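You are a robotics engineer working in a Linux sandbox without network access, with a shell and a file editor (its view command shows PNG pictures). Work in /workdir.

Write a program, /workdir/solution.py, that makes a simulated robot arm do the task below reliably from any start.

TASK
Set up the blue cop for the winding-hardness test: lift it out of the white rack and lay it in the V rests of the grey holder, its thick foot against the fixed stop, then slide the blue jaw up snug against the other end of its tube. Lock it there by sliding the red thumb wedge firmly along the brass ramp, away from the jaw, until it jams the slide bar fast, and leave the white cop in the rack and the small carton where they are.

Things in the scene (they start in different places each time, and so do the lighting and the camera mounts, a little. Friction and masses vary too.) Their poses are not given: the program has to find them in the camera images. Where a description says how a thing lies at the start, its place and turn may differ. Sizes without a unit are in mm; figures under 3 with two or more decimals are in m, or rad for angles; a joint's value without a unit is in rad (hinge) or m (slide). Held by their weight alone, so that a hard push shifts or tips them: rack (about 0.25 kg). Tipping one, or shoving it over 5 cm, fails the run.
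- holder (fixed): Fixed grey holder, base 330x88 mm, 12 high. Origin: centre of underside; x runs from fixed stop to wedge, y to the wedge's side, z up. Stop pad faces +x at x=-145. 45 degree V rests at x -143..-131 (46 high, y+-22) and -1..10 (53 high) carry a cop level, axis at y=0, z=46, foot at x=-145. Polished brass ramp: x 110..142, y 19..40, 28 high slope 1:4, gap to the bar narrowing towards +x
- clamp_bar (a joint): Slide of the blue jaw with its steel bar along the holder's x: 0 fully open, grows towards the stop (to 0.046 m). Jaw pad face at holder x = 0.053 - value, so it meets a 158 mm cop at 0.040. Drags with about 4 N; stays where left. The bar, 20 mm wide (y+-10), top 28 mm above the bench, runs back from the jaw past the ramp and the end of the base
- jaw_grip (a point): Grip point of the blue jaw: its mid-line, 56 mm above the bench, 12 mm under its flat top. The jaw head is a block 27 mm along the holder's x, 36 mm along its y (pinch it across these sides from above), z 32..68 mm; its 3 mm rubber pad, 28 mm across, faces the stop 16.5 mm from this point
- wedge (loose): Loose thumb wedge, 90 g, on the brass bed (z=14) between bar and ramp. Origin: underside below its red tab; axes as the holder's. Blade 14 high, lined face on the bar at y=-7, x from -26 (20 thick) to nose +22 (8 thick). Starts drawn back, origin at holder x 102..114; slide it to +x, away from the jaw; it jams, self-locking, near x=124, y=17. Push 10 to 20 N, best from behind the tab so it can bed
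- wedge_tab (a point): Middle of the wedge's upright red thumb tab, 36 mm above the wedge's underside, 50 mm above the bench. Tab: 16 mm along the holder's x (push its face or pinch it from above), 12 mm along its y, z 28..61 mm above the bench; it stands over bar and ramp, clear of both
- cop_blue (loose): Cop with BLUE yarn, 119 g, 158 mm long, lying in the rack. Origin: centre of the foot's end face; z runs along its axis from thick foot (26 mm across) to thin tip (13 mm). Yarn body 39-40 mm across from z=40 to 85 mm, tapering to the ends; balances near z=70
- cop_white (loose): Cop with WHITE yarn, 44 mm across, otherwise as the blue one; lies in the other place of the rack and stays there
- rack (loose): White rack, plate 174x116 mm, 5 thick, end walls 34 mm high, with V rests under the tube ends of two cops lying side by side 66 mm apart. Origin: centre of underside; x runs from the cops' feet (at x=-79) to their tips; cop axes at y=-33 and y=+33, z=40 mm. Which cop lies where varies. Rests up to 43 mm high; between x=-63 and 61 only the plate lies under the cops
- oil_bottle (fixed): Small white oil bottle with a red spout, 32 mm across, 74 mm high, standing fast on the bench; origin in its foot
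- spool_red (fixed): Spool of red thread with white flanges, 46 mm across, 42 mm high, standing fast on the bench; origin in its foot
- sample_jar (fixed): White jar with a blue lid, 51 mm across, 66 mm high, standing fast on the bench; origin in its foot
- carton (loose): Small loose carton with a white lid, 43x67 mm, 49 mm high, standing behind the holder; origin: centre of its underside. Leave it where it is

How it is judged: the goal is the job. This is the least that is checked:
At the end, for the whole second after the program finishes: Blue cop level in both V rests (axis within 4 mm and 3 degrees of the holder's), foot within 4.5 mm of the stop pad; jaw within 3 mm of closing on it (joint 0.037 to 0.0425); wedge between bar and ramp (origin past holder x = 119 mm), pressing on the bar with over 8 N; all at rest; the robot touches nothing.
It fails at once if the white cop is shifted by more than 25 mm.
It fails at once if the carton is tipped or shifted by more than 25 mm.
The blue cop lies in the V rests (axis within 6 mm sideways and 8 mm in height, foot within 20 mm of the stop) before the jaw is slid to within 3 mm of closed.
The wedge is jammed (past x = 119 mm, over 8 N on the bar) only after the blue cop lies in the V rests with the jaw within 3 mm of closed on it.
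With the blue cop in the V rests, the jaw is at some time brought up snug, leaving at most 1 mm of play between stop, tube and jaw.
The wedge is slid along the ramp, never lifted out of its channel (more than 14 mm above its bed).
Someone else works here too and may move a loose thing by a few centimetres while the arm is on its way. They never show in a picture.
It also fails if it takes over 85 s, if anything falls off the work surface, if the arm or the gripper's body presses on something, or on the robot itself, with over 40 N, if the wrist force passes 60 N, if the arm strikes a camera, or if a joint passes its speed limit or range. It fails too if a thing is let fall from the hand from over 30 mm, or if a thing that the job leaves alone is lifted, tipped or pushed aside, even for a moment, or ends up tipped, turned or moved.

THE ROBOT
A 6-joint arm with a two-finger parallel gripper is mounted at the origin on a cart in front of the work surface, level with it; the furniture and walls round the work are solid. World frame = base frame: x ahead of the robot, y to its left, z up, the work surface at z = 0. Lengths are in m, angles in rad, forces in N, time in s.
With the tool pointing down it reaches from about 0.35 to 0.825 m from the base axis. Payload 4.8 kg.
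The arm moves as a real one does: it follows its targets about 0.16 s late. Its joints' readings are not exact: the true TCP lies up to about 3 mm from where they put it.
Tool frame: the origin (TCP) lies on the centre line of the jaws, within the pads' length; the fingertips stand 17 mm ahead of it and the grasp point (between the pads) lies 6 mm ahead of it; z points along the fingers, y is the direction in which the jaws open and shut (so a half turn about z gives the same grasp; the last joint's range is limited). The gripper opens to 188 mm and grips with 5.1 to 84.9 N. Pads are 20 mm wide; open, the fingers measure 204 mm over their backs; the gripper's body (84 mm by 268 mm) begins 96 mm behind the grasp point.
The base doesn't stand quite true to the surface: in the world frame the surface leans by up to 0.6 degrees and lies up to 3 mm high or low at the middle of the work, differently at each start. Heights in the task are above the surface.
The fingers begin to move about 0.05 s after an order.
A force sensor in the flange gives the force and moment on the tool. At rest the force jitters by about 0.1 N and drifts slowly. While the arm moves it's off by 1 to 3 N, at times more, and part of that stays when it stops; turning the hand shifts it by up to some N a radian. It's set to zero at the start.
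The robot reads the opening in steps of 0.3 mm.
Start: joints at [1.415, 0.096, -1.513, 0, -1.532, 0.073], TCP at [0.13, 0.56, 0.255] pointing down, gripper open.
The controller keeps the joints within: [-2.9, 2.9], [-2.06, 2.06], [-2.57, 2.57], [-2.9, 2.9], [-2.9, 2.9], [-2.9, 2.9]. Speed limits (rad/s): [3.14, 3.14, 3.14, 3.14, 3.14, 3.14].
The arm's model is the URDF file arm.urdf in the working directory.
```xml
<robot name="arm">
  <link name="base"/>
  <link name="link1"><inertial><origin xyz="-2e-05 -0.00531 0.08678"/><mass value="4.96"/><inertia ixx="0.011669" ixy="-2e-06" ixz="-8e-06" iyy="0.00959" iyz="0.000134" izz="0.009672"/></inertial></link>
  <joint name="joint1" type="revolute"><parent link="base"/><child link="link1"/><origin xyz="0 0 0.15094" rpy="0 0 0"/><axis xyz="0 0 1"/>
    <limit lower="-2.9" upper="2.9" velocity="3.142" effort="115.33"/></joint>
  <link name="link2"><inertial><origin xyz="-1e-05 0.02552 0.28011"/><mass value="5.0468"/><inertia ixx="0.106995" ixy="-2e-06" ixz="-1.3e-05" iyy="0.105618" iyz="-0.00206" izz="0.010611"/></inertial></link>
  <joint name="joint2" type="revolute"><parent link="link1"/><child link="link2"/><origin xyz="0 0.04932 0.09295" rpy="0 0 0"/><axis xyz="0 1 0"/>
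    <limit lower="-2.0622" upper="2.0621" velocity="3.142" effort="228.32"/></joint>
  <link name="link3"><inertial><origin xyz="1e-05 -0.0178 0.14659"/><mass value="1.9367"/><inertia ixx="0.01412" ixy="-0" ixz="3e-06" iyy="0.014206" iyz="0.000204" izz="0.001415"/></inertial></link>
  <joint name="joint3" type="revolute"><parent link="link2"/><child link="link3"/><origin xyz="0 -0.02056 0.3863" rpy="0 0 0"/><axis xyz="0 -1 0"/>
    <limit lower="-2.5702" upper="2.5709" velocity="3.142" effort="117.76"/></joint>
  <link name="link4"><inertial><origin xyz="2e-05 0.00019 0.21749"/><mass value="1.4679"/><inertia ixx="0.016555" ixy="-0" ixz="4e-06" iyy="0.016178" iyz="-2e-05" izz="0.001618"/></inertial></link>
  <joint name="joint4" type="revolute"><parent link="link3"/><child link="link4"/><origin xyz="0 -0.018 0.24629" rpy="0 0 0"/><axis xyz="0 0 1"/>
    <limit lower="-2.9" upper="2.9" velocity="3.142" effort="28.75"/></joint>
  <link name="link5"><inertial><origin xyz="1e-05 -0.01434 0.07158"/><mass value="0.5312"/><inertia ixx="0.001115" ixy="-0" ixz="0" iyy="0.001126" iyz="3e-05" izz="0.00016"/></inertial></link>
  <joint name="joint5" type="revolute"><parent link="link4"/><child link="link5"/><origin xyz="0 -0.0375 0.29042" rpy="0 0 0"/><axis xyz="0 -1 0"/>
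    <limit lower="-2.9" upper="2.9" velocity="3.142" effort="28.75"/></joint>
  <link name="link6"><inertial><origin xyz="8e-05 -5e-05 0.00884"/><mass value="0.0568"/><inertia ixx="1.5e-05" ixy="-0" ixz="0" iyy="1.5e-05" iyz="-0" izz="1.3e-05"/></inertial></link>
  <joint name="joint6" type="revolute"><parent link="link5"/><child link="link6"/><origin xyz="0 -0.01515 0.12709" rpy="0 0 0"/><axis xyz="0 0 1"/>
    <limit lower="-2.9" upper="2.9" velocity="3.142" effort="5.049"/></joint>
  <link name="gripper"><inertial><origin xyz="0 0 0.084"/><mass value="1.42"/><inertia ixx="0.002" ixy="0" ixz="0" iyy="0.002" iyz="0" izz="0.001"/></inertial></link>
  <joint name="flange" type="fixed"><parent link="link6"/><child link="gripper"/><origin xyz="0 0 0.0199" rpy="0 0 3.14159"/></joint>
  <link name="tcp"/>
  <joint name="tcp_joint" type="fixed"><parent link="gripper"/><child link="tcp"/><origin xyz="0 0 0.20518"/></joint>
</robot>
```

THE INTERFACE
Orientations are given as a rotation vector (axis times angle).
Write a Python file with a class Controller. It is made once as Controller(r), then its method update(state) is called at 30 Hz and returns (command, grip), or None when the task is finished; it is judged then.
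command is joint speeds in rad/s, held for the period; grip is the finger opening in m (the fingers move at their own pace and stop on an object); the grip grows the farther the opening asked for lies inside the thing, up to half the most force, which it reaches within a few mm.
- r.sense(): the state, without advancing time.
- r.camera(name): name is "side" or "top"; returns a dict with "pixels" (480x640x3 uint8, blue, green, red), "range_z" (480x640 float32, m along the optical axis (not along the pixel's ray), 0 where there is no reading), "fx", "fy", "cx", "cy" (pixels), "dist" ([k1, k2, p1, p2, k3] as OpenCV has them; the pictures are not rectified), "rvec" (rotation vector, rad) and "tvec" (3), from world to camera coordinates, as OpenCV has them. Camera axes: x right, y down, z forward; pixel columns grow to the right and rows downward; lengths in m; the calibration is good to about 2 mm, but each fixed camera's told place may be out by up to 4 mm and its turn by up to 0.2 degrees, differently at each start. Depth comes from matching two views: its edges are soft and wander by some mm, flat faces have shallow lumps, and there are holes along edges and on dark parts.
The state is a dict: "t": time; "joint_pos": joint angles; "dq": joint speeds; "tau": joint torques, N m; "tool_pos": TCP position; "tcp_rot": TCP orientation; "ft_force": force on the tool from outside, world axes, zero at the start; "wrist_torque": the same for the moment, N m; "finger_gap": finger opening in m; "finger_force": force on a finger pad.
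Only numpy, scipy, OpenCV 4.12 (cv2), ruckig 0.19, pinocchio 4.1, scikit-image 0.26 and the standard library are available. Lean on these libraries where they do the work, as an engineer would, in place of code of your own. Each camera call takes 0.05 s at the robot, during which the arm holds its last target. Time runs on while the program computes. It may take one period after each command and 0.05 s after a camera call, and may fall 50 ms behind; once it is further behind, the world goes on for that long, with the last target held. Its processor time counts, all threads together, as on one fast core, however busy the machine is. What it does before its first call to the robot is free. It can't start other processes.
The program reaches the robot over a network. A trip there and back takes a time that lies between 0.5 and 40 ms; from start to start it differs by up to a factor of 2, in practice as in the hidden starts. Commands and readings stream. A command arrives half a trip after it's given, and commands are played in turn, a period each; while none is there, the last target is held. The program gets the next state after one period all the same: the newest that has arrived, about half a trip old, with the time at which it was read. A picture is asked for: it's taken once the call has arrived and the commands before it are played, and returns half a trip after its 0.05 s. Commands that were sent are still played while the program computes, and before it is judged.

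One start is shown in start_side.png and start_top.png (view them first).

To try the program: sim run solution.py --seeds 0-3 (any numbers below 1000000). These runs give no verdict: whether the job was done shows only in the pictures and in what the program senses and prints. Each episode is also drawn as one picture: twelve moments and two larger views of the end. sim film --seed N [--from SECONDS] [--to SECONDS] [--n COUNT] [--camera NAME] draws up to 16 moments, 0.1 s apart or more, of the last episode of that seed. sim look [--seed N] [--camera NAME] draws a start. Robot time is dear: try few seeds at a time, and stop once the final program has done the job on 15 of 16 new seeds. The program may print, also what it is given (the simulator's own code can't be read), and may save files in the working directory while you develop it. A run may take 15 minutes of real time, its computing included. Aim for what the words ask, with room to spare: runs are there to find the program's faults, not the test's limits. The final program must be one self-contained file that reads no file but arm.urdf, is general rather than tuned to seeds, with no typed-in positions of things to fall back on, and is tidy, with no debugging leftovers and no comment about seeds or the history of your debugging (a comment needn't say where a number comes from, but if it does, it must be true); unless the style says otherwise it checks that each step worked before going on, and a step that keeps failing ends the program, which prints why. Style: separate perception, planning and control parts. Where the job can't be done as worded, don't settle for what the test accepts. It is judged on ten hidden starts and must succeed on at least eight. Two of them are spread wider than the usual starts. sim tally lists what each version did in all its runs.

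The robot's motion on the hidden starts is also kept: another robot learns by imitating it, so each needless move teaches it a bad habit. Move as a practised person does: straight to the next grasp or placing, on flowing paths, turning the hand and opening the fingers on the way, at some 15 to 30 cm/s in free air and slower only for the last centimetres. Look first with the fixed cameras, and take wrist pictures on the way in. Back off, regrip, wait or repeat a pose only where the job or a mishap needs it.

View /workdir/start_side.png

View /workdir/start_top.png

```bash
cd /workdir; ls -la; sim --help; sim run --help; sim film --help; sim look --help; nproc; python --version
```

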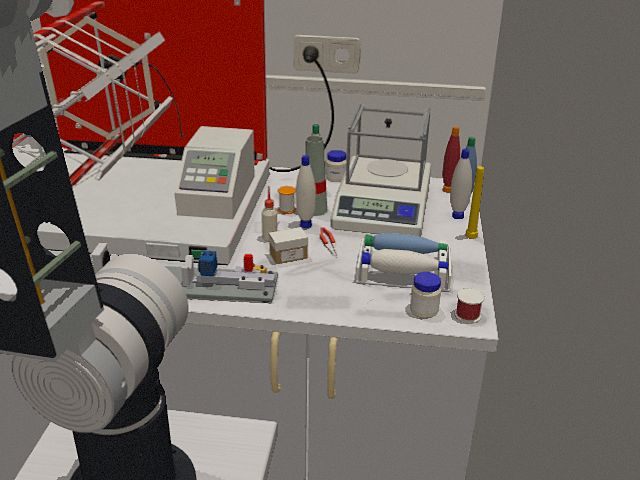

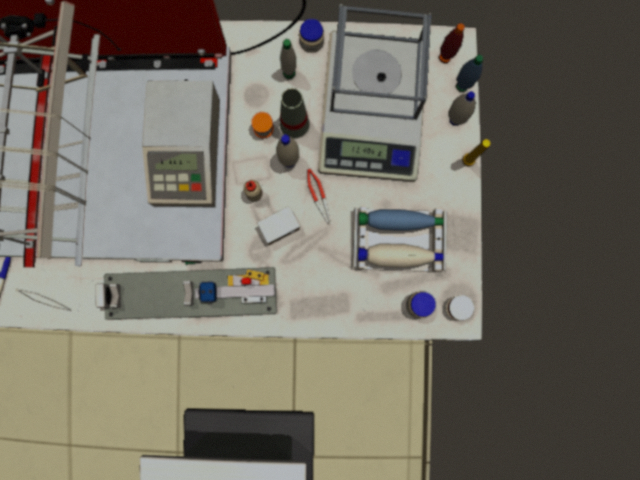

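```text
total 956
drwxr-xr-x  3 agent agent   4096 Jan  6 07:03 .
drwxr-xr-x 23 root  root    4096 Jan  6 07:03 ..
-rw-r--r--  1 agent agent   3037 Jan  1  1970 arm.urdf
drwxr-xr-x  2 agent agent   4096 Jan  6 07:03 pics
-rw-r--r--  1 agent agent 544258 Jan  1  1970 start_side.png
-rw-r--r--  1 agent agent 416740 Jan  1  1970 start_top.png
usage: sim [-h] {run,look,film,tally} ...

positional arguments:
  {run,look,film,tally}

options:
  -h, --help            show this help message and exit
usage: sim run [-h] [--seeds SEEDS] [--film] program

positional arguments:
  program

options:
  -h, --help     show this help message and exit
  --seeds SEEDS
  --film
usage: sim film [-h] [--seed SEED] [--from START] [--to STOP] [--n N]
                [--camera CAMERA]

options:
  -h, --help       show this help message and exit
  --seed SEED
  --from START
  --to STOP
  --n N
  --camera CAMERA
usage: sim look [-h] [--seed SEED] [--camera CAMERA]

options:
  -h, --help       show this help message and exit
  --seed SEED
  --camera CAMERA
4
Python 3.13.15
```

```bash
cd /workdir; ls pics; for s in 1 2 3; do sim look --seed $s; done; ls pics; cat arm.urdf | head -5
```

```text
picture: /workdir/pics/look_1.png
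picture: /workdir/pics/look_2.png
picture: /workdir/pics/look_3.png
look_1.png
look_2.png
look_3.png
<robot name="arm">
  <link name="base"/>
  <link name="link1"><inertial><origin xyz="-2e-05 -0.00531 0.08678"/><mass value="4.96"/><inertia ixx="0.011669" ixy="-2e-06" ixz="-8e-06" iyy="0.00959" iyz="0.000134" izz="0.009672"/></inertial></link>
  <joint name="joint1" type="revolute"><parent link="base"/><child link="link1"/><origin xyz="0 0 0.15094" rpy="0 0 0"/><axis xyz="0 0 1"/>
    <limit lower="-2.9" upper="2.9" velocity="3.142" effort="115.33"/></joint>
```

View /workdir/pics/look_1.png

View /workdir/pics/look_2.png

View /workdir/pics/look_3.png

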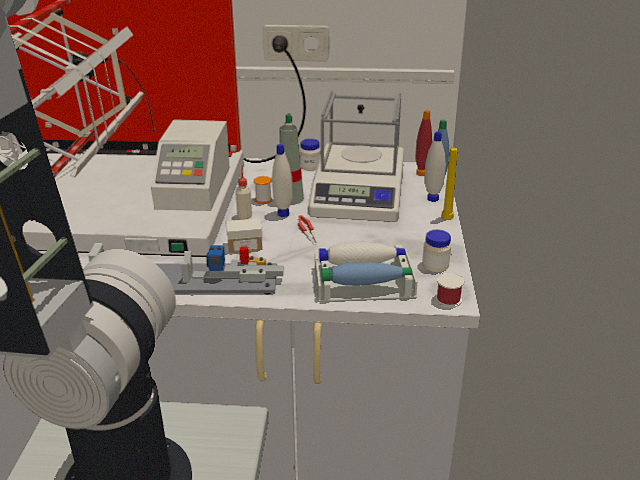

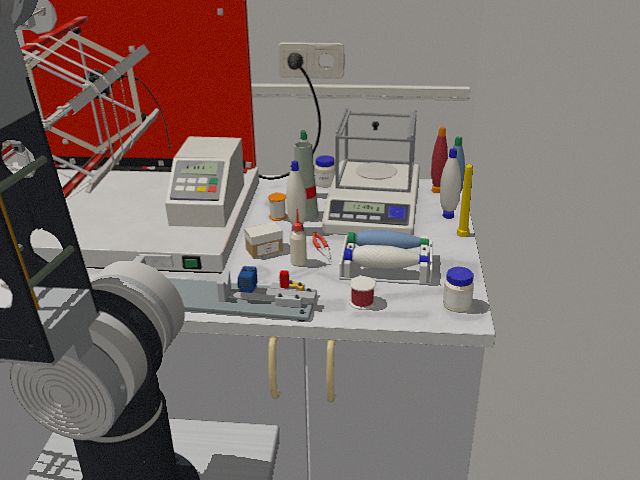

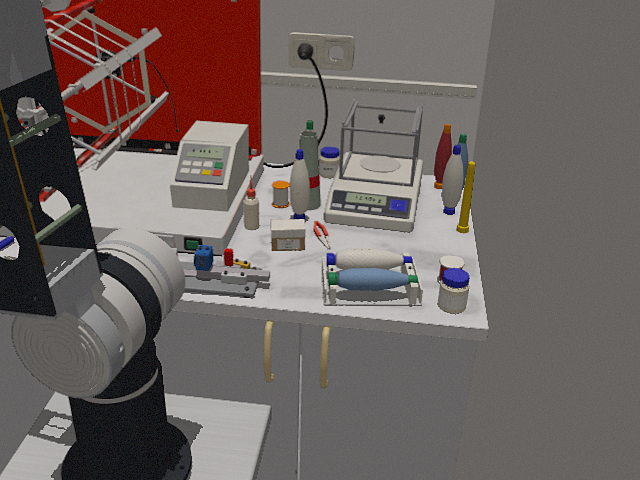

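```bash
cd /workdir; mkdir -p dev data; cat > dev/grab.py <<'E'
import pickle, time, numpy as np, os
class Controller:
    def __init__(s, r):
        s.r=r
    def update(s, st):
        d={'st':st,'top':s.r.camera('top'),'side':s.r.camera('side'),'top2':s.r.camera('top')}
        n=len([f for f in os.listdir('/workdir/data') if f.startswith('g')])
        pickle.dump(d,open(f'/workdir/data/g{n:02d}.pkl','wb'))
        print(n, st if n==0 else '', {k:v for k,v in d['top'].items() if k not in('pixels','range_z')} , {k:v for k,v in d['side'].items() if k not in('pixels','range_z')} if n==0 else '')
        return None
E
time sim run dev/grab.py --seeds 0-0; ls data pics
```

```text
seed 0: ran (1.46 s)
  peaks (forces smoothed over 0.04 s; joint_speed as a share of its limit): {'wrist_N': 0.06, 'joint_speed': 0.0}
  printed:
    0 {'t': 0.0, 'joint_pos': array([ 1.41447816,  0.09645738, -1.5132061 ,  0.00463037, -1.52810426,
            0.07320468]), 'dq': array([ 0.0014157 , -0.00111503, -0.00124208, -0.00085651, -0.00206007,
           -0.00024255]), 'tau': array([ 1.32789817e-02, -3.46820040e+01,  2.57807485e+01, -1.24991055e+00,
           -1.91409057e-02,  1.26694128e-02]), 'tool_pos': array([0.12926274, 0.56156927, 0.25513193]), 'tcp_rot': array([-2.45669337e+00, -1.94849519e+00,  4.98662379e-04]), 'ft_force': array([0., 0., 0.]), 'wrist_torque': array([-3.22737536e-05, -4.54102024e-04,  2.74691037e-04]), 'finger_force': 0.0, 'finger_gap': 0.188136} {'fx': 730.569953294698, 'fy': 730.569953294698, 'cx': 316.0860868368789, 'cy': 244.35451384641362, 'dist': array([-0.2803997,  0.       ,  0.       ,  0.       ,  0.       ]), 'rvec': array([ 2.16511708, -2.15673741,  0.11928583]), 'tvec': array([-0.15736427,  0.5792326 ,  1.31594291])} {'fx': 702.5064869717419, 'fy': 702.5064869717419, 'cx': 310.878053574994, 'cy': 232.6666764898114, 'dist': array([-0.04953808,  0.        ,  0.        ,  0.        ,  0.        ]), 'rvec': array([ 1.5974861 , -1.49282623,  0.86735419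]), 'tvec': array([-0.22926832,  0.3198233 ,  0.88141632])}
1 run
data:
g00.pkl

pics:
look_1.png
look_2.png
look_3.png

real	0m6.714s
user	0m0.028s
sys	0m0.009s
```

```bash
cd /workdir; time sim run dev/grab.py --seeds 1-23 | grep -v "^  *[0-9]* *{" | tail -5; ls data pics; sim tally
```

```text
  printed:
seed 23: ran (1.46 s)
  peaks (forces smoothed over 0.04 s; joint_speed as a share of its limit): {'wrist_N': 0.05, 'joint_speed': 0.0}
  printed:
23 run
data:
g00.pkl
g01.pkl
g02.pkl
g03.pkl
g04.pkl
g05.pkl
g06.pkl
g07.pkl
g08.pkl
g09.pkl
g10.pkl
g11.pkl
g12.pkl
g13.pkl
g14.pkl
g15.pkl
g16.pkl
g17.pkl
g18.pkl
g19.pkl
g20.pkl
g21.pkl
g22.pkl
g23.pkl

pics:
look_1.png
look_2.png
look_3.png
version 1, dev/grab.py: 24 runs, on seeds 0-23; peak wrist force 2 N, highest fall 0 mm, largest shift of a thing to be left alone 0 mm
The program as it stands hasn't run.

real	0m44.569s
user	0m0.048s
sys	0m0.007s
```

```bash
cd /workdir; cat > dev/common.py <<'E'
import pickle, numpy as np, cv2
def load(i): return pickle.load(open(f'/workdir/data/g{i:02d}.pkl','rb'))
def KK(c): return np.array([[c['fx'],0,c['cx']],[0,c['fy'],c['cy']],[0,0,1]])
def cloud(c):
    u,v=np.meshgrid(np.arange(640.),np.arange(480.))
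    n=cv2.undistortPointsIter(np.stack([u,v],-1).reshape(-1,1,2),KK(c),c['dist'],None,None,(3,30,1e-9)).reshape(480,640,2)
    z=c['range_z']; P=np.dstack([n*z[...,None],z]); R=cv2.Rodrigues(c['rvec'])[0]
    W=(P-c['tvec'])@R; W[z==0]=np.nan
    return W
def proj(c,P): return cv2.projectPoints(np.asarray(P,float).reshape(-1,3),c['rvec'],c['tvec'],KK(c),c['dist'])[0].reshape(-1,2)
def ortho(c,z,x0=.35,x1=.8,y0=-.5,y1=.3,res=.001):
    xs=np.arange(x1,x0,-res); ys=np.arange(y1,y0,-res)
    Y,X=np.meshgrid(ys,xs); uv=proj(c,np.stack([X,Y,X*0+z],-1)).reshape(*X.shape,2).astype('f4')
    return cv2.remap(c['pixels'],uv[...,0],uv[...,1],cv2.INTER_CUBIC)
E
cat > dev/v1.py <<'E'
from common import *
ims=[]
for i in range(24):
    d=load(i);c=d['top']
    R=cv2.Rodrigues(c['rvec'])[0]; 
    R2=cv2.Rodrigues(d['side']['rvec'])[0]
    print(i,(-R.T@c['tvec']).round(3),(-R2.T@d['side']['tvec']).round(3), c['fx'],c['dist'][0])
    ims.append(ortho(c,.03,res=.0016))
cv2.imwrite('/workdir/pics/m.png',np.vstack([np.hstack(ims[i*4:i*4+4]) for i in range(6)]))
d=load(0)
out=[]
for k in('top','side'):
    W=cloud(d[k]); z=np.nan_to_num(W[...,2],nan=-1)
    im=cv2.applyColorMap(np.clip((z+.01)/.09*255,0,255).astype('u1'),cv2.COLORMAP_TURBO); im[z==-1]=0
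    sl=(slice(170,350),slice(70,500))
    out.append(np.vstack([cv2.resize(a[sl],None,fx=3,fy=3,interpolation=cv2.INTER_NEAREST) for a in(d[k]['pixels'],im)]))
cv2.imwrite('/workdir/pics/a.png',out[0]);cv2.imwrite('/workdir/pics/b.png',out[1])
E
cd dev; python v1.py
```

View /workdir/pics/m.png

View /workdir/pics/a.png

View /workdir/pics/b.png

```text
0 [ 0.426 -0.16   1.373] [-0.603 -0.296  0.693] 730.569953294698 -0.28039969705054757
1 [ 0.41  -0.18   1.393] [-0.583 -0.298  0.705] 730.569953294698 -0.28039969705054757
2 [ 0.44  -0.164  1.368] [-0.58  -0.287  0.723] 730.569953294698 -0.28039969705054757
3 [ 0.415 -0.175  1.385] [-0.611 -0.299  0.69 ] 730.569953294698 -0.28039969705054757
4 [ 0.438 -0.163  1.368] [-0.593 -0.284  0.724] 730.569953294698 -0.28039969705054757
5 [ 0.404 -0.177  1.393] [-0.574 -0.303  0.697] 730.569953294698 -0.28039969705054757
6 [ 0.423 -0.187  1.397] [-0.595 -0.3    0.724] 730.569953294698 -0.28039969705054757
7 [ 0.424 -0.165  1.364] [-0.604 -0.318  0.678] 730.569953294698 -0.28039969705054757
8 [ 0.408 -0.157  1.384] [-0.572 -0.283  0.71 ] 730.569953294698 -0.28039969705054757
9 [ 0.426 -0.173  1.4  ] [-0.584 -0.276  0.698] 730.569953294698 -0.28039969705054757
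10 [ 0.41  -0.166  1.39 ] [-0.58  -0.31   0.706] 730.569953294698 -0.28039969705054757
11 [ 0.401 -0.162  1.361] [-0.602 -0.293  0.687] 730.569953294698 -0.28039969705054757
12 [ 0.4   -0.167  1.397] [-0.585 -0.302  0.703] 730.569953294698 -0.28039969705054757
13 [ 0.398 -0.166  1.363] [-0.574 -0.276  0.69 ] 730.569953294698 -0.28039969705054757
14 [ 0.436 -0.184  1.373] [-0.572 -0.312  0.7  ] 730.569953294698 -0.28039969705054757
15 [ 0.404 -0.191  1.36 ] [-0.572 -0.316  0.702] 730.569953294698 -0.28039969705054757
16 [ 0.405 -0.164  1.398] [-0.569 -0.297  0.712] 730.569953294698 -0.28039969705054757
17 [ 0.423 -0.169  1.363] [-0.594 -0.318  0.706] 730.569953294698 -0.28039969705054757
18 [ 0.386 -0.179  1.391] [-0.604 -0.297  0.716] 730.569953294698 -0.28039969705054757
19 [ 0.4   -0.183  1.392] [-0.6   -0.282  0.686] 730.569953294698 -0.28039969705054757
20 [ 0.426 -0.15   1.389] [-0.59  -0.302  0.717] 730.569953294698 -0.28039969705054757
21 [ 0.439 -0.17   1.402] [-0.578 -0.277  0.694] 730.569953294698 -0.28039969705054757
22 [ 0.437 -0.168  1.399] [-0.594 -0.309  0.701] 730.569953294698 -0.28039969705054757
23 [ 0.406 -0.156  1.396] [-0.593 -0.29   0.699] 730.569953294698 -0.28039969705054757
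```

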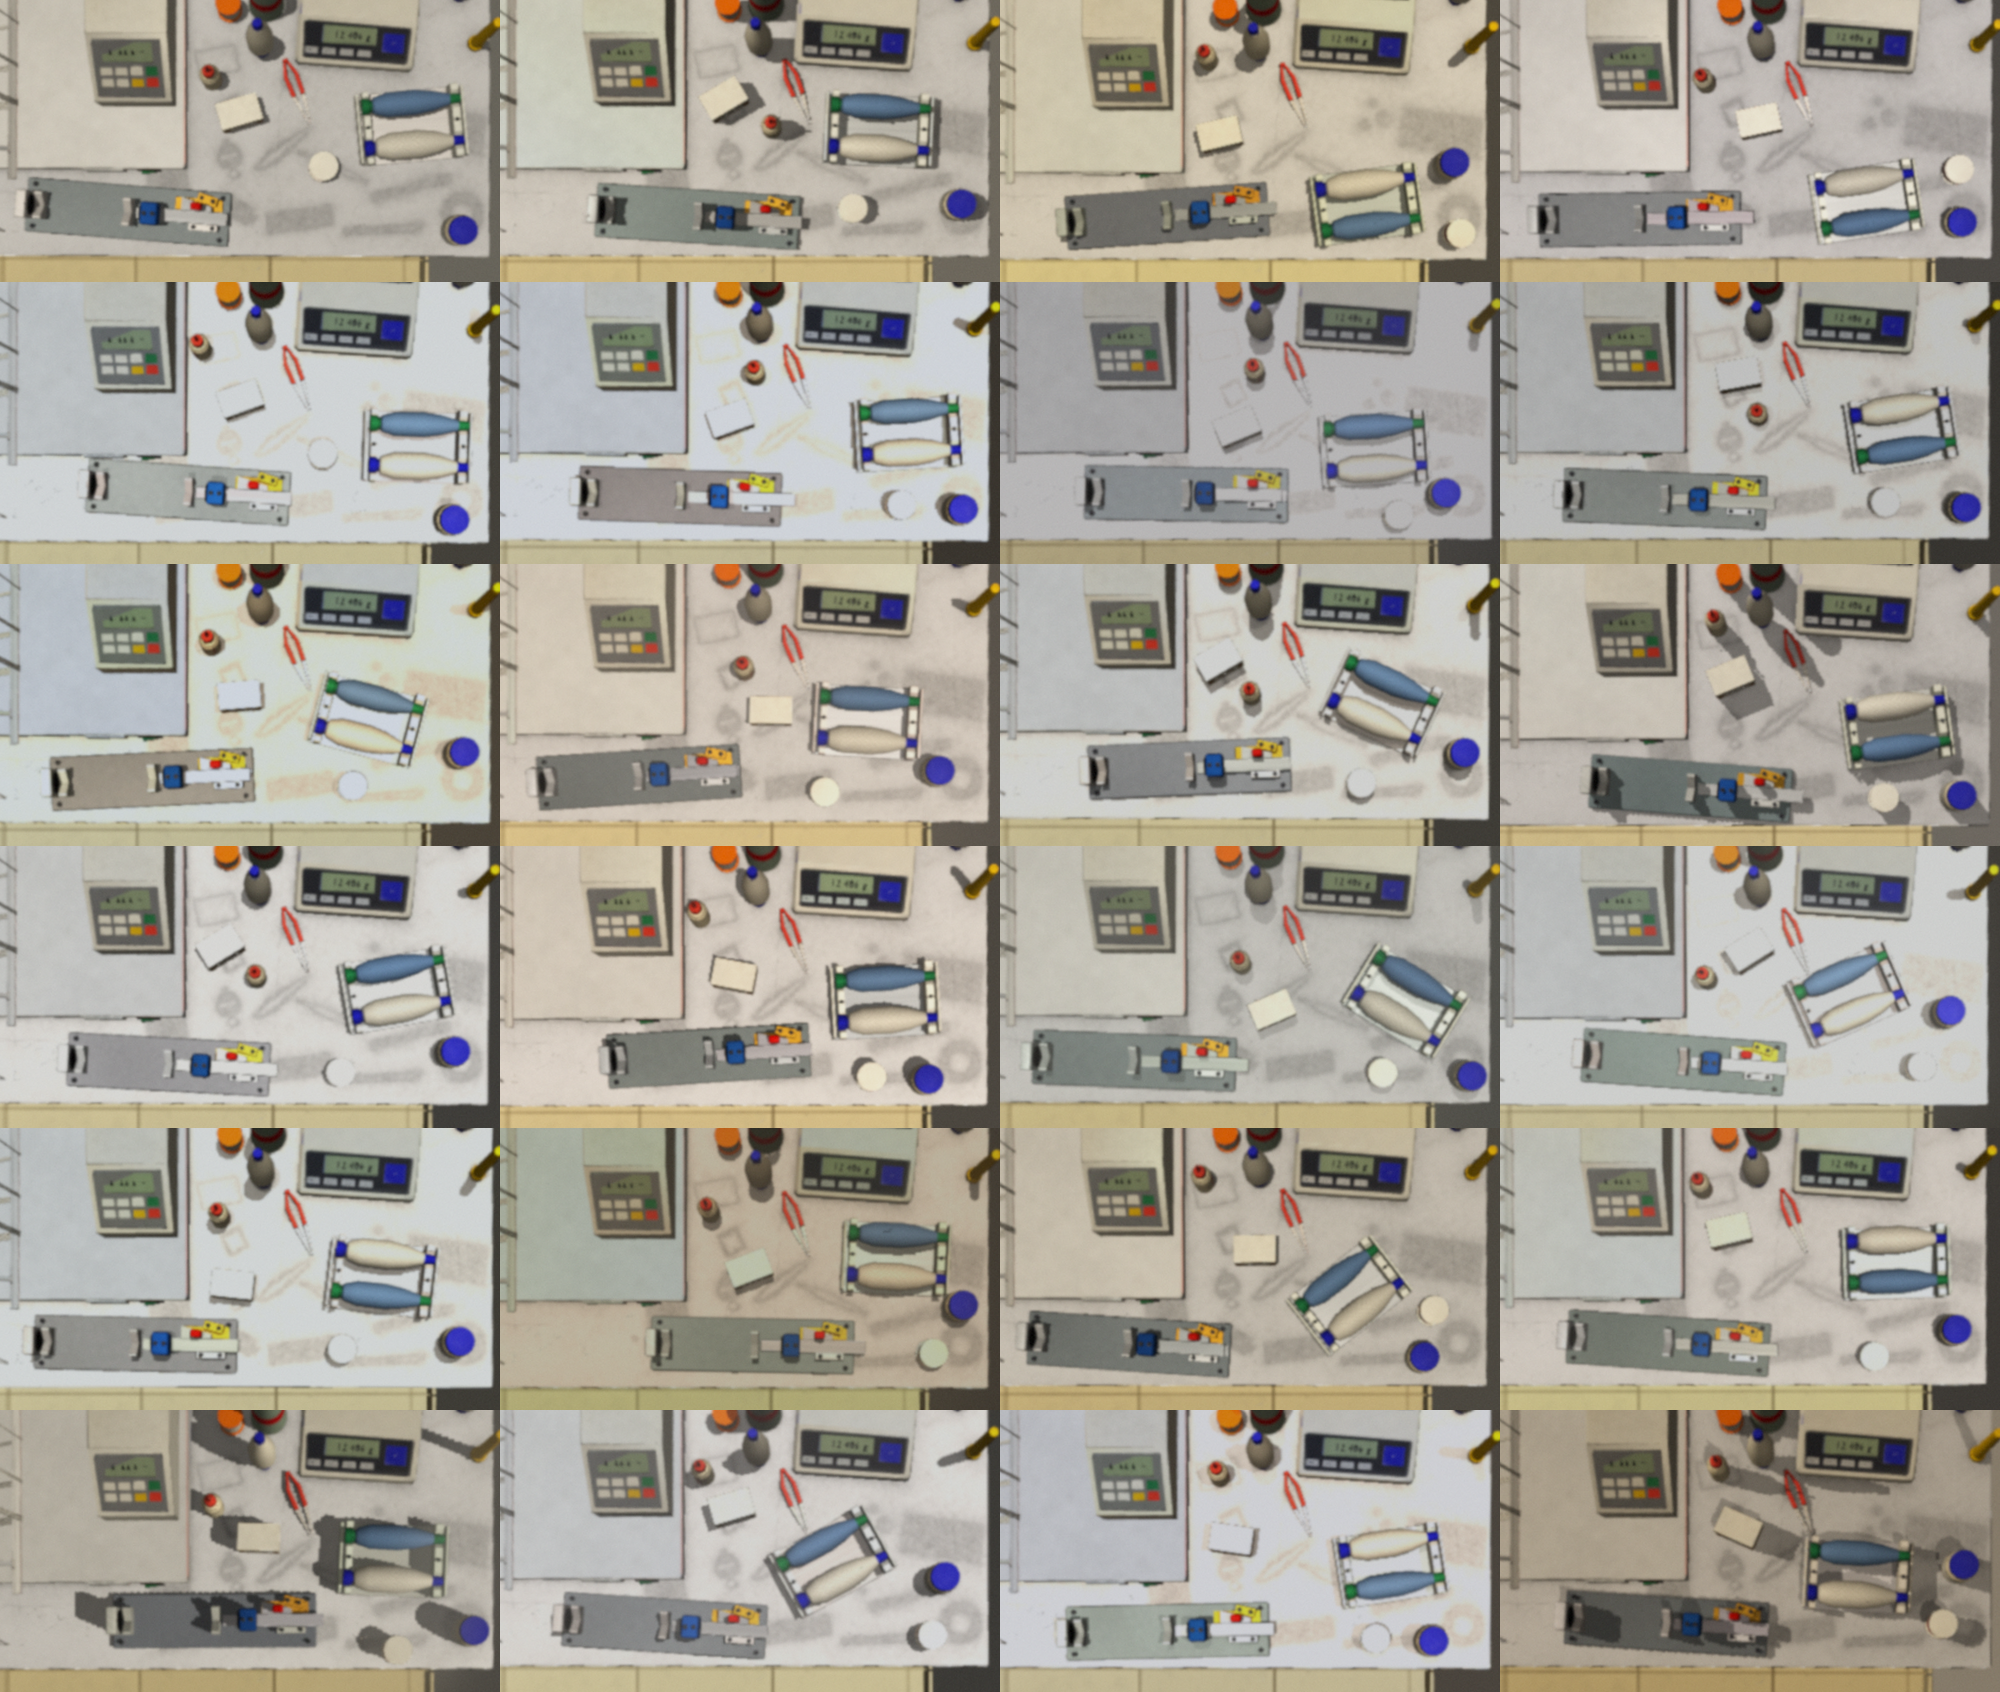

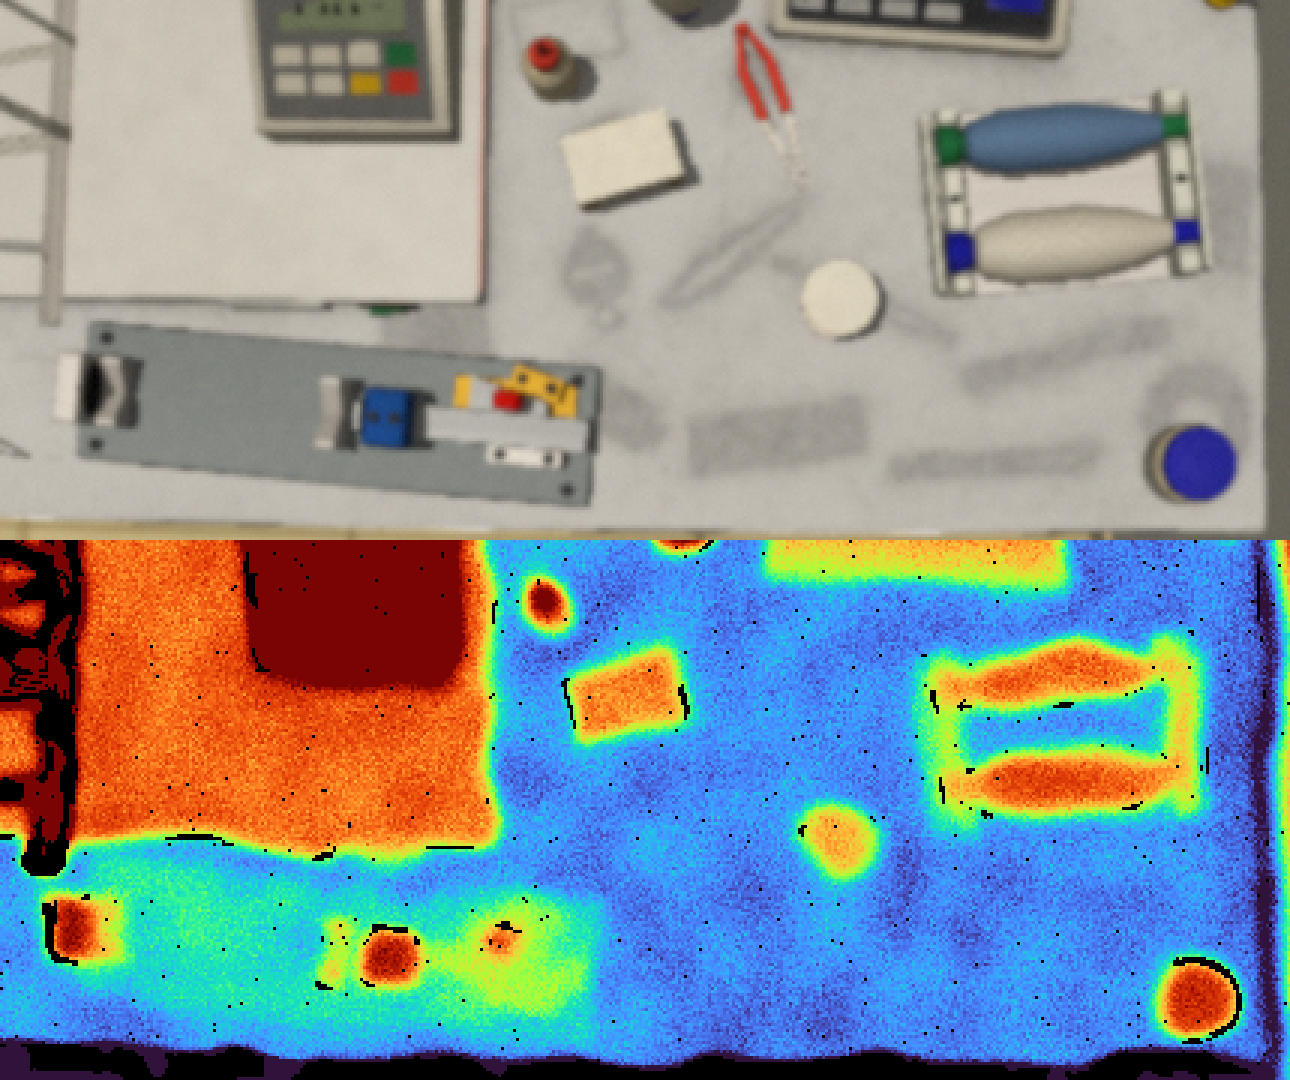

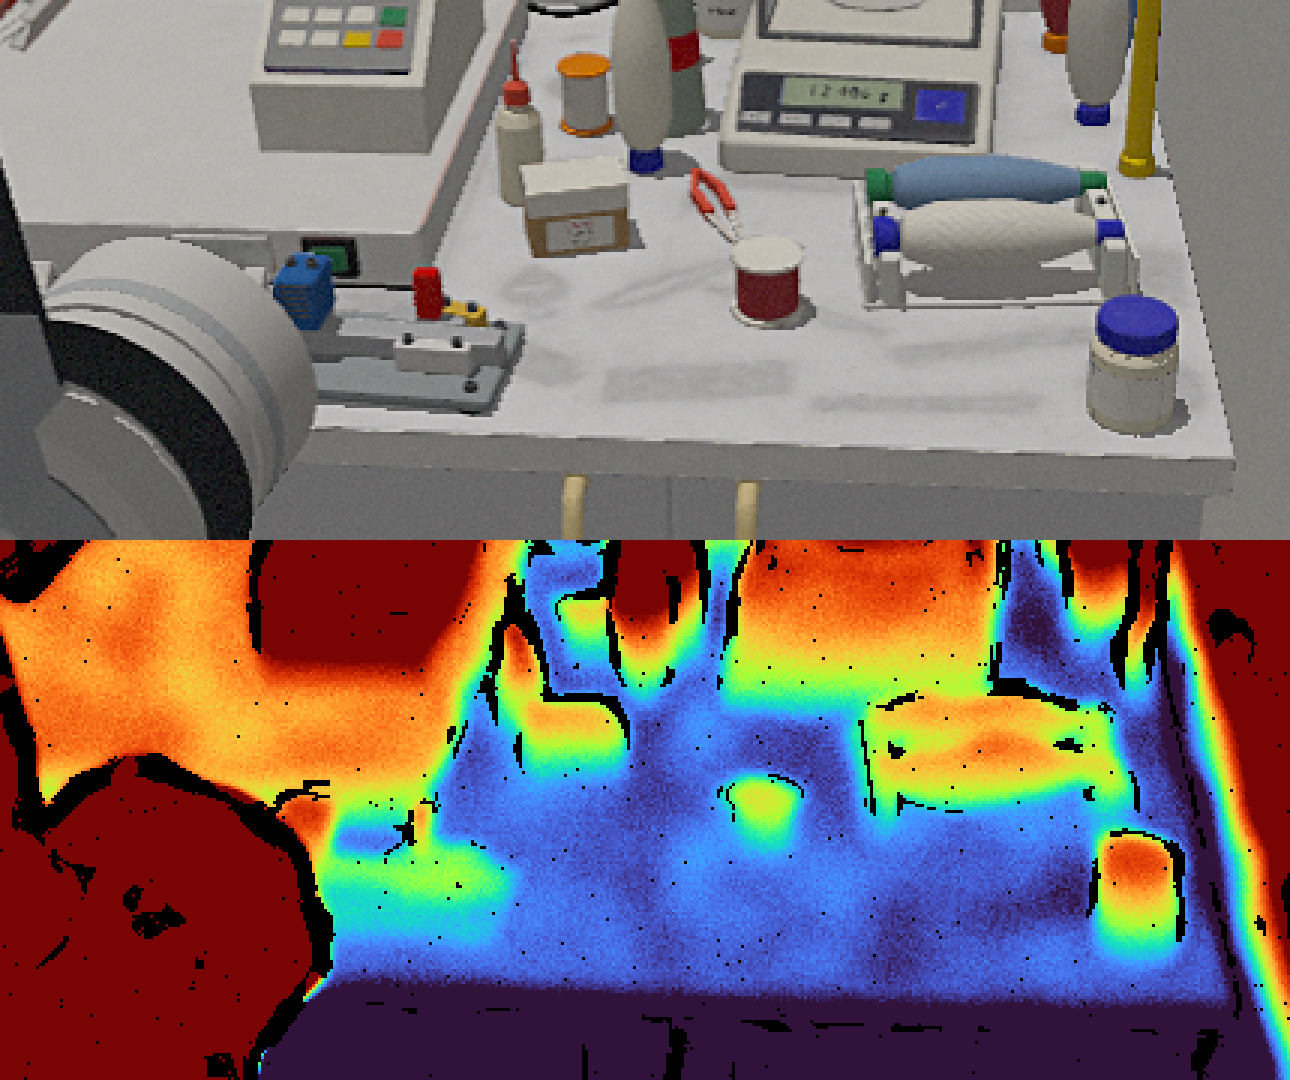

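```bash
cd /workdir; cat > dev/probe.py <<'E'
import pickle, time, numpy as np, os, pinocchio as pin
from scipy.spatial.transform import Rotation as Ro
DT=1/30
def Rd(yaw): # tool y along yaw
    y=np.array([np.cos(yaw),np.sin(yaw),0]);z=np.array([0,0,-1.]);return np.c_[np.cross(y,z),y,z]
class Controller:
    def __init__(s, r):
        s.r=r; s.m=pin.buildModelFromUrdf('arm.urdf'); s.d=s.m.createData(); s.f=s.m.getFrameId('tcp'); s.g=s.run(); s.log=[]; s.pics=[]
    def ik(s,p,yaw):
        q=s.q.copy()
        for _ in range(4):
            J=pin.computeFrameJacobian(s.m,s.d,q,s.f,pin.LOCAL_WORLD_ALIGNED); pin.framesForwardKinematics(s.m,s.d,q); T=s.d.oMf[s.f]
            q+=np.linalg.solve(J,np.r_[p-T.translation,pin.log3(Rd(yaw)@T.rotation.T)])
        return q
    def mv(s,x,T,shots=()):
        x=np.array(x);n=int(T/DT);x0=s.x
        for i in range(1,n+1):
            u=i/n;u=u**3*(10-15*u+6*u*u);s.x=x0+(x-x0)*u
            q=s.ik(s.x[:3],s.x[3]);c=(q-s.q)/DT;s.q=q
            yield c
            if i in shots: s.snap(['top'])
    def wait(s,n):
        for _ in range(n): yield np.zeros(6)
    def snap(s,names=('top','side')):
        d={'st':s.st}
        for k in names: d[k]=s.r.camera(k); d['after_'+k]=s.r.sense()
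        s.pics.append(d)
    def run(s):
        s.q=s.st['joint_pos'].copy(); s.x=np.r_[s.st['tool_pos'],-0.23]; s.grip=.188
        s.snap()
        yield from s.mv([.36,.25,.24,0],2); yield from s.wait(15); s.snap()
        s.grip=.058
        yield from s.mv([.48,-.1,.18,0],2,(30,)); yield from s.wait(15); s.snap()
        yield from s.mv([.6,-.34,.14,0],1.6); yield from s.wait(15); s.snap()
        yield from s.mv([.6,-.34,.10,0],.6); yield from s.wait(15); s.snap()
        yield from s.mv([.46,-.0,.14,0],2); s.grip=0.; yield from s.wait(25); s.snap()
        yield from s.mv([.46,-.0,.14,1.2],1.5); s.grip=0.04; yield from s.wait(25); s.snap()
    def update(s, st):
        s.st=st
        c=next(s.g,None)
        s.log.append((st,s.q.copy(),s.x.copy(),s.grip))
        if c is None:
            pickle.dump((s.log,s.pics),open('/workdir/data/probe.pkl','wb')); return None
        return c,s.grip
E
time sim run dev/probe.py --seeds 0-0; ls pics
```

```text
seed 0: stopped at 3.43 s: the arm or the gripper's body pressed on something with over 40 N (gripper body/arm wrist3 on wrap_reel_c9) (3.43 s)
  peaks (forces smoothed over 0.04 s; joint_speed as a share of its limit): {'wrist_N': 43.88, 'joint_speed': 0.29}
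seed 0 drawn, picture: /workdir/pics/film_25_0.png
1 run
a.png
b.png
film_25_0.png
look_1.png
look_2.png
look_3.png
m.png

real	0m12.976s
user	0m0.028s
sys	0m0.004s
```

View /workdir/pics/film_25_0.png

```bash
cd /workdir/dev; cat > v2.py <<'E'
from common import *
H=np.full((300,300),-1.)
for i in range(0,24):
  d=load(i)
  H1=np.full((300,300),-1.)
  for k in('top','side'):
    W=cloud(d[k]).reshape(-1,3); W=W[np.isfinite(W[:,0])]; W=W[W[:,2]<.7]
    r=((1.1-W[:,0])/.004).astype(int); c=((.6-W[:,1])/.004).astype(int); ok=(r>=0)&(r<300)&(c>=0)&(c<300)
    np.maximum.at(H1,(r[ok],c[ok]),W[ok,2])
  H=np.dstack([H,H1])
H=np.sort(H,2)[...,-4]
im=cv2.applyColorMap(np.clip(H/.5*255,0,255).astype('u1'),cv2.COLORMAP_TURBO); im[H<-.05]=0
im=cv2.resize(im,None,fx=4,fy=4,interpolation=0)
for k in range(12):
    cv2.line(im,(0,k*100),(1200,k*100),(255,255,255)); cv2.line(im,(k*100,0),(k*100,1200),(255,255,255))
    cv2.putText(im,'%.1f'%(1.1-k*.1),(0,k*100-3),0,.5,(255,255,255)); cv2.putText(im,'%.1f'%(.6-k*.1),(k*100+2,1190),0,.5,(255,255,255))
cv2.imwrite('../pics/a.png',im)
E
python v2.py
```

View /workdir/pics/a.png

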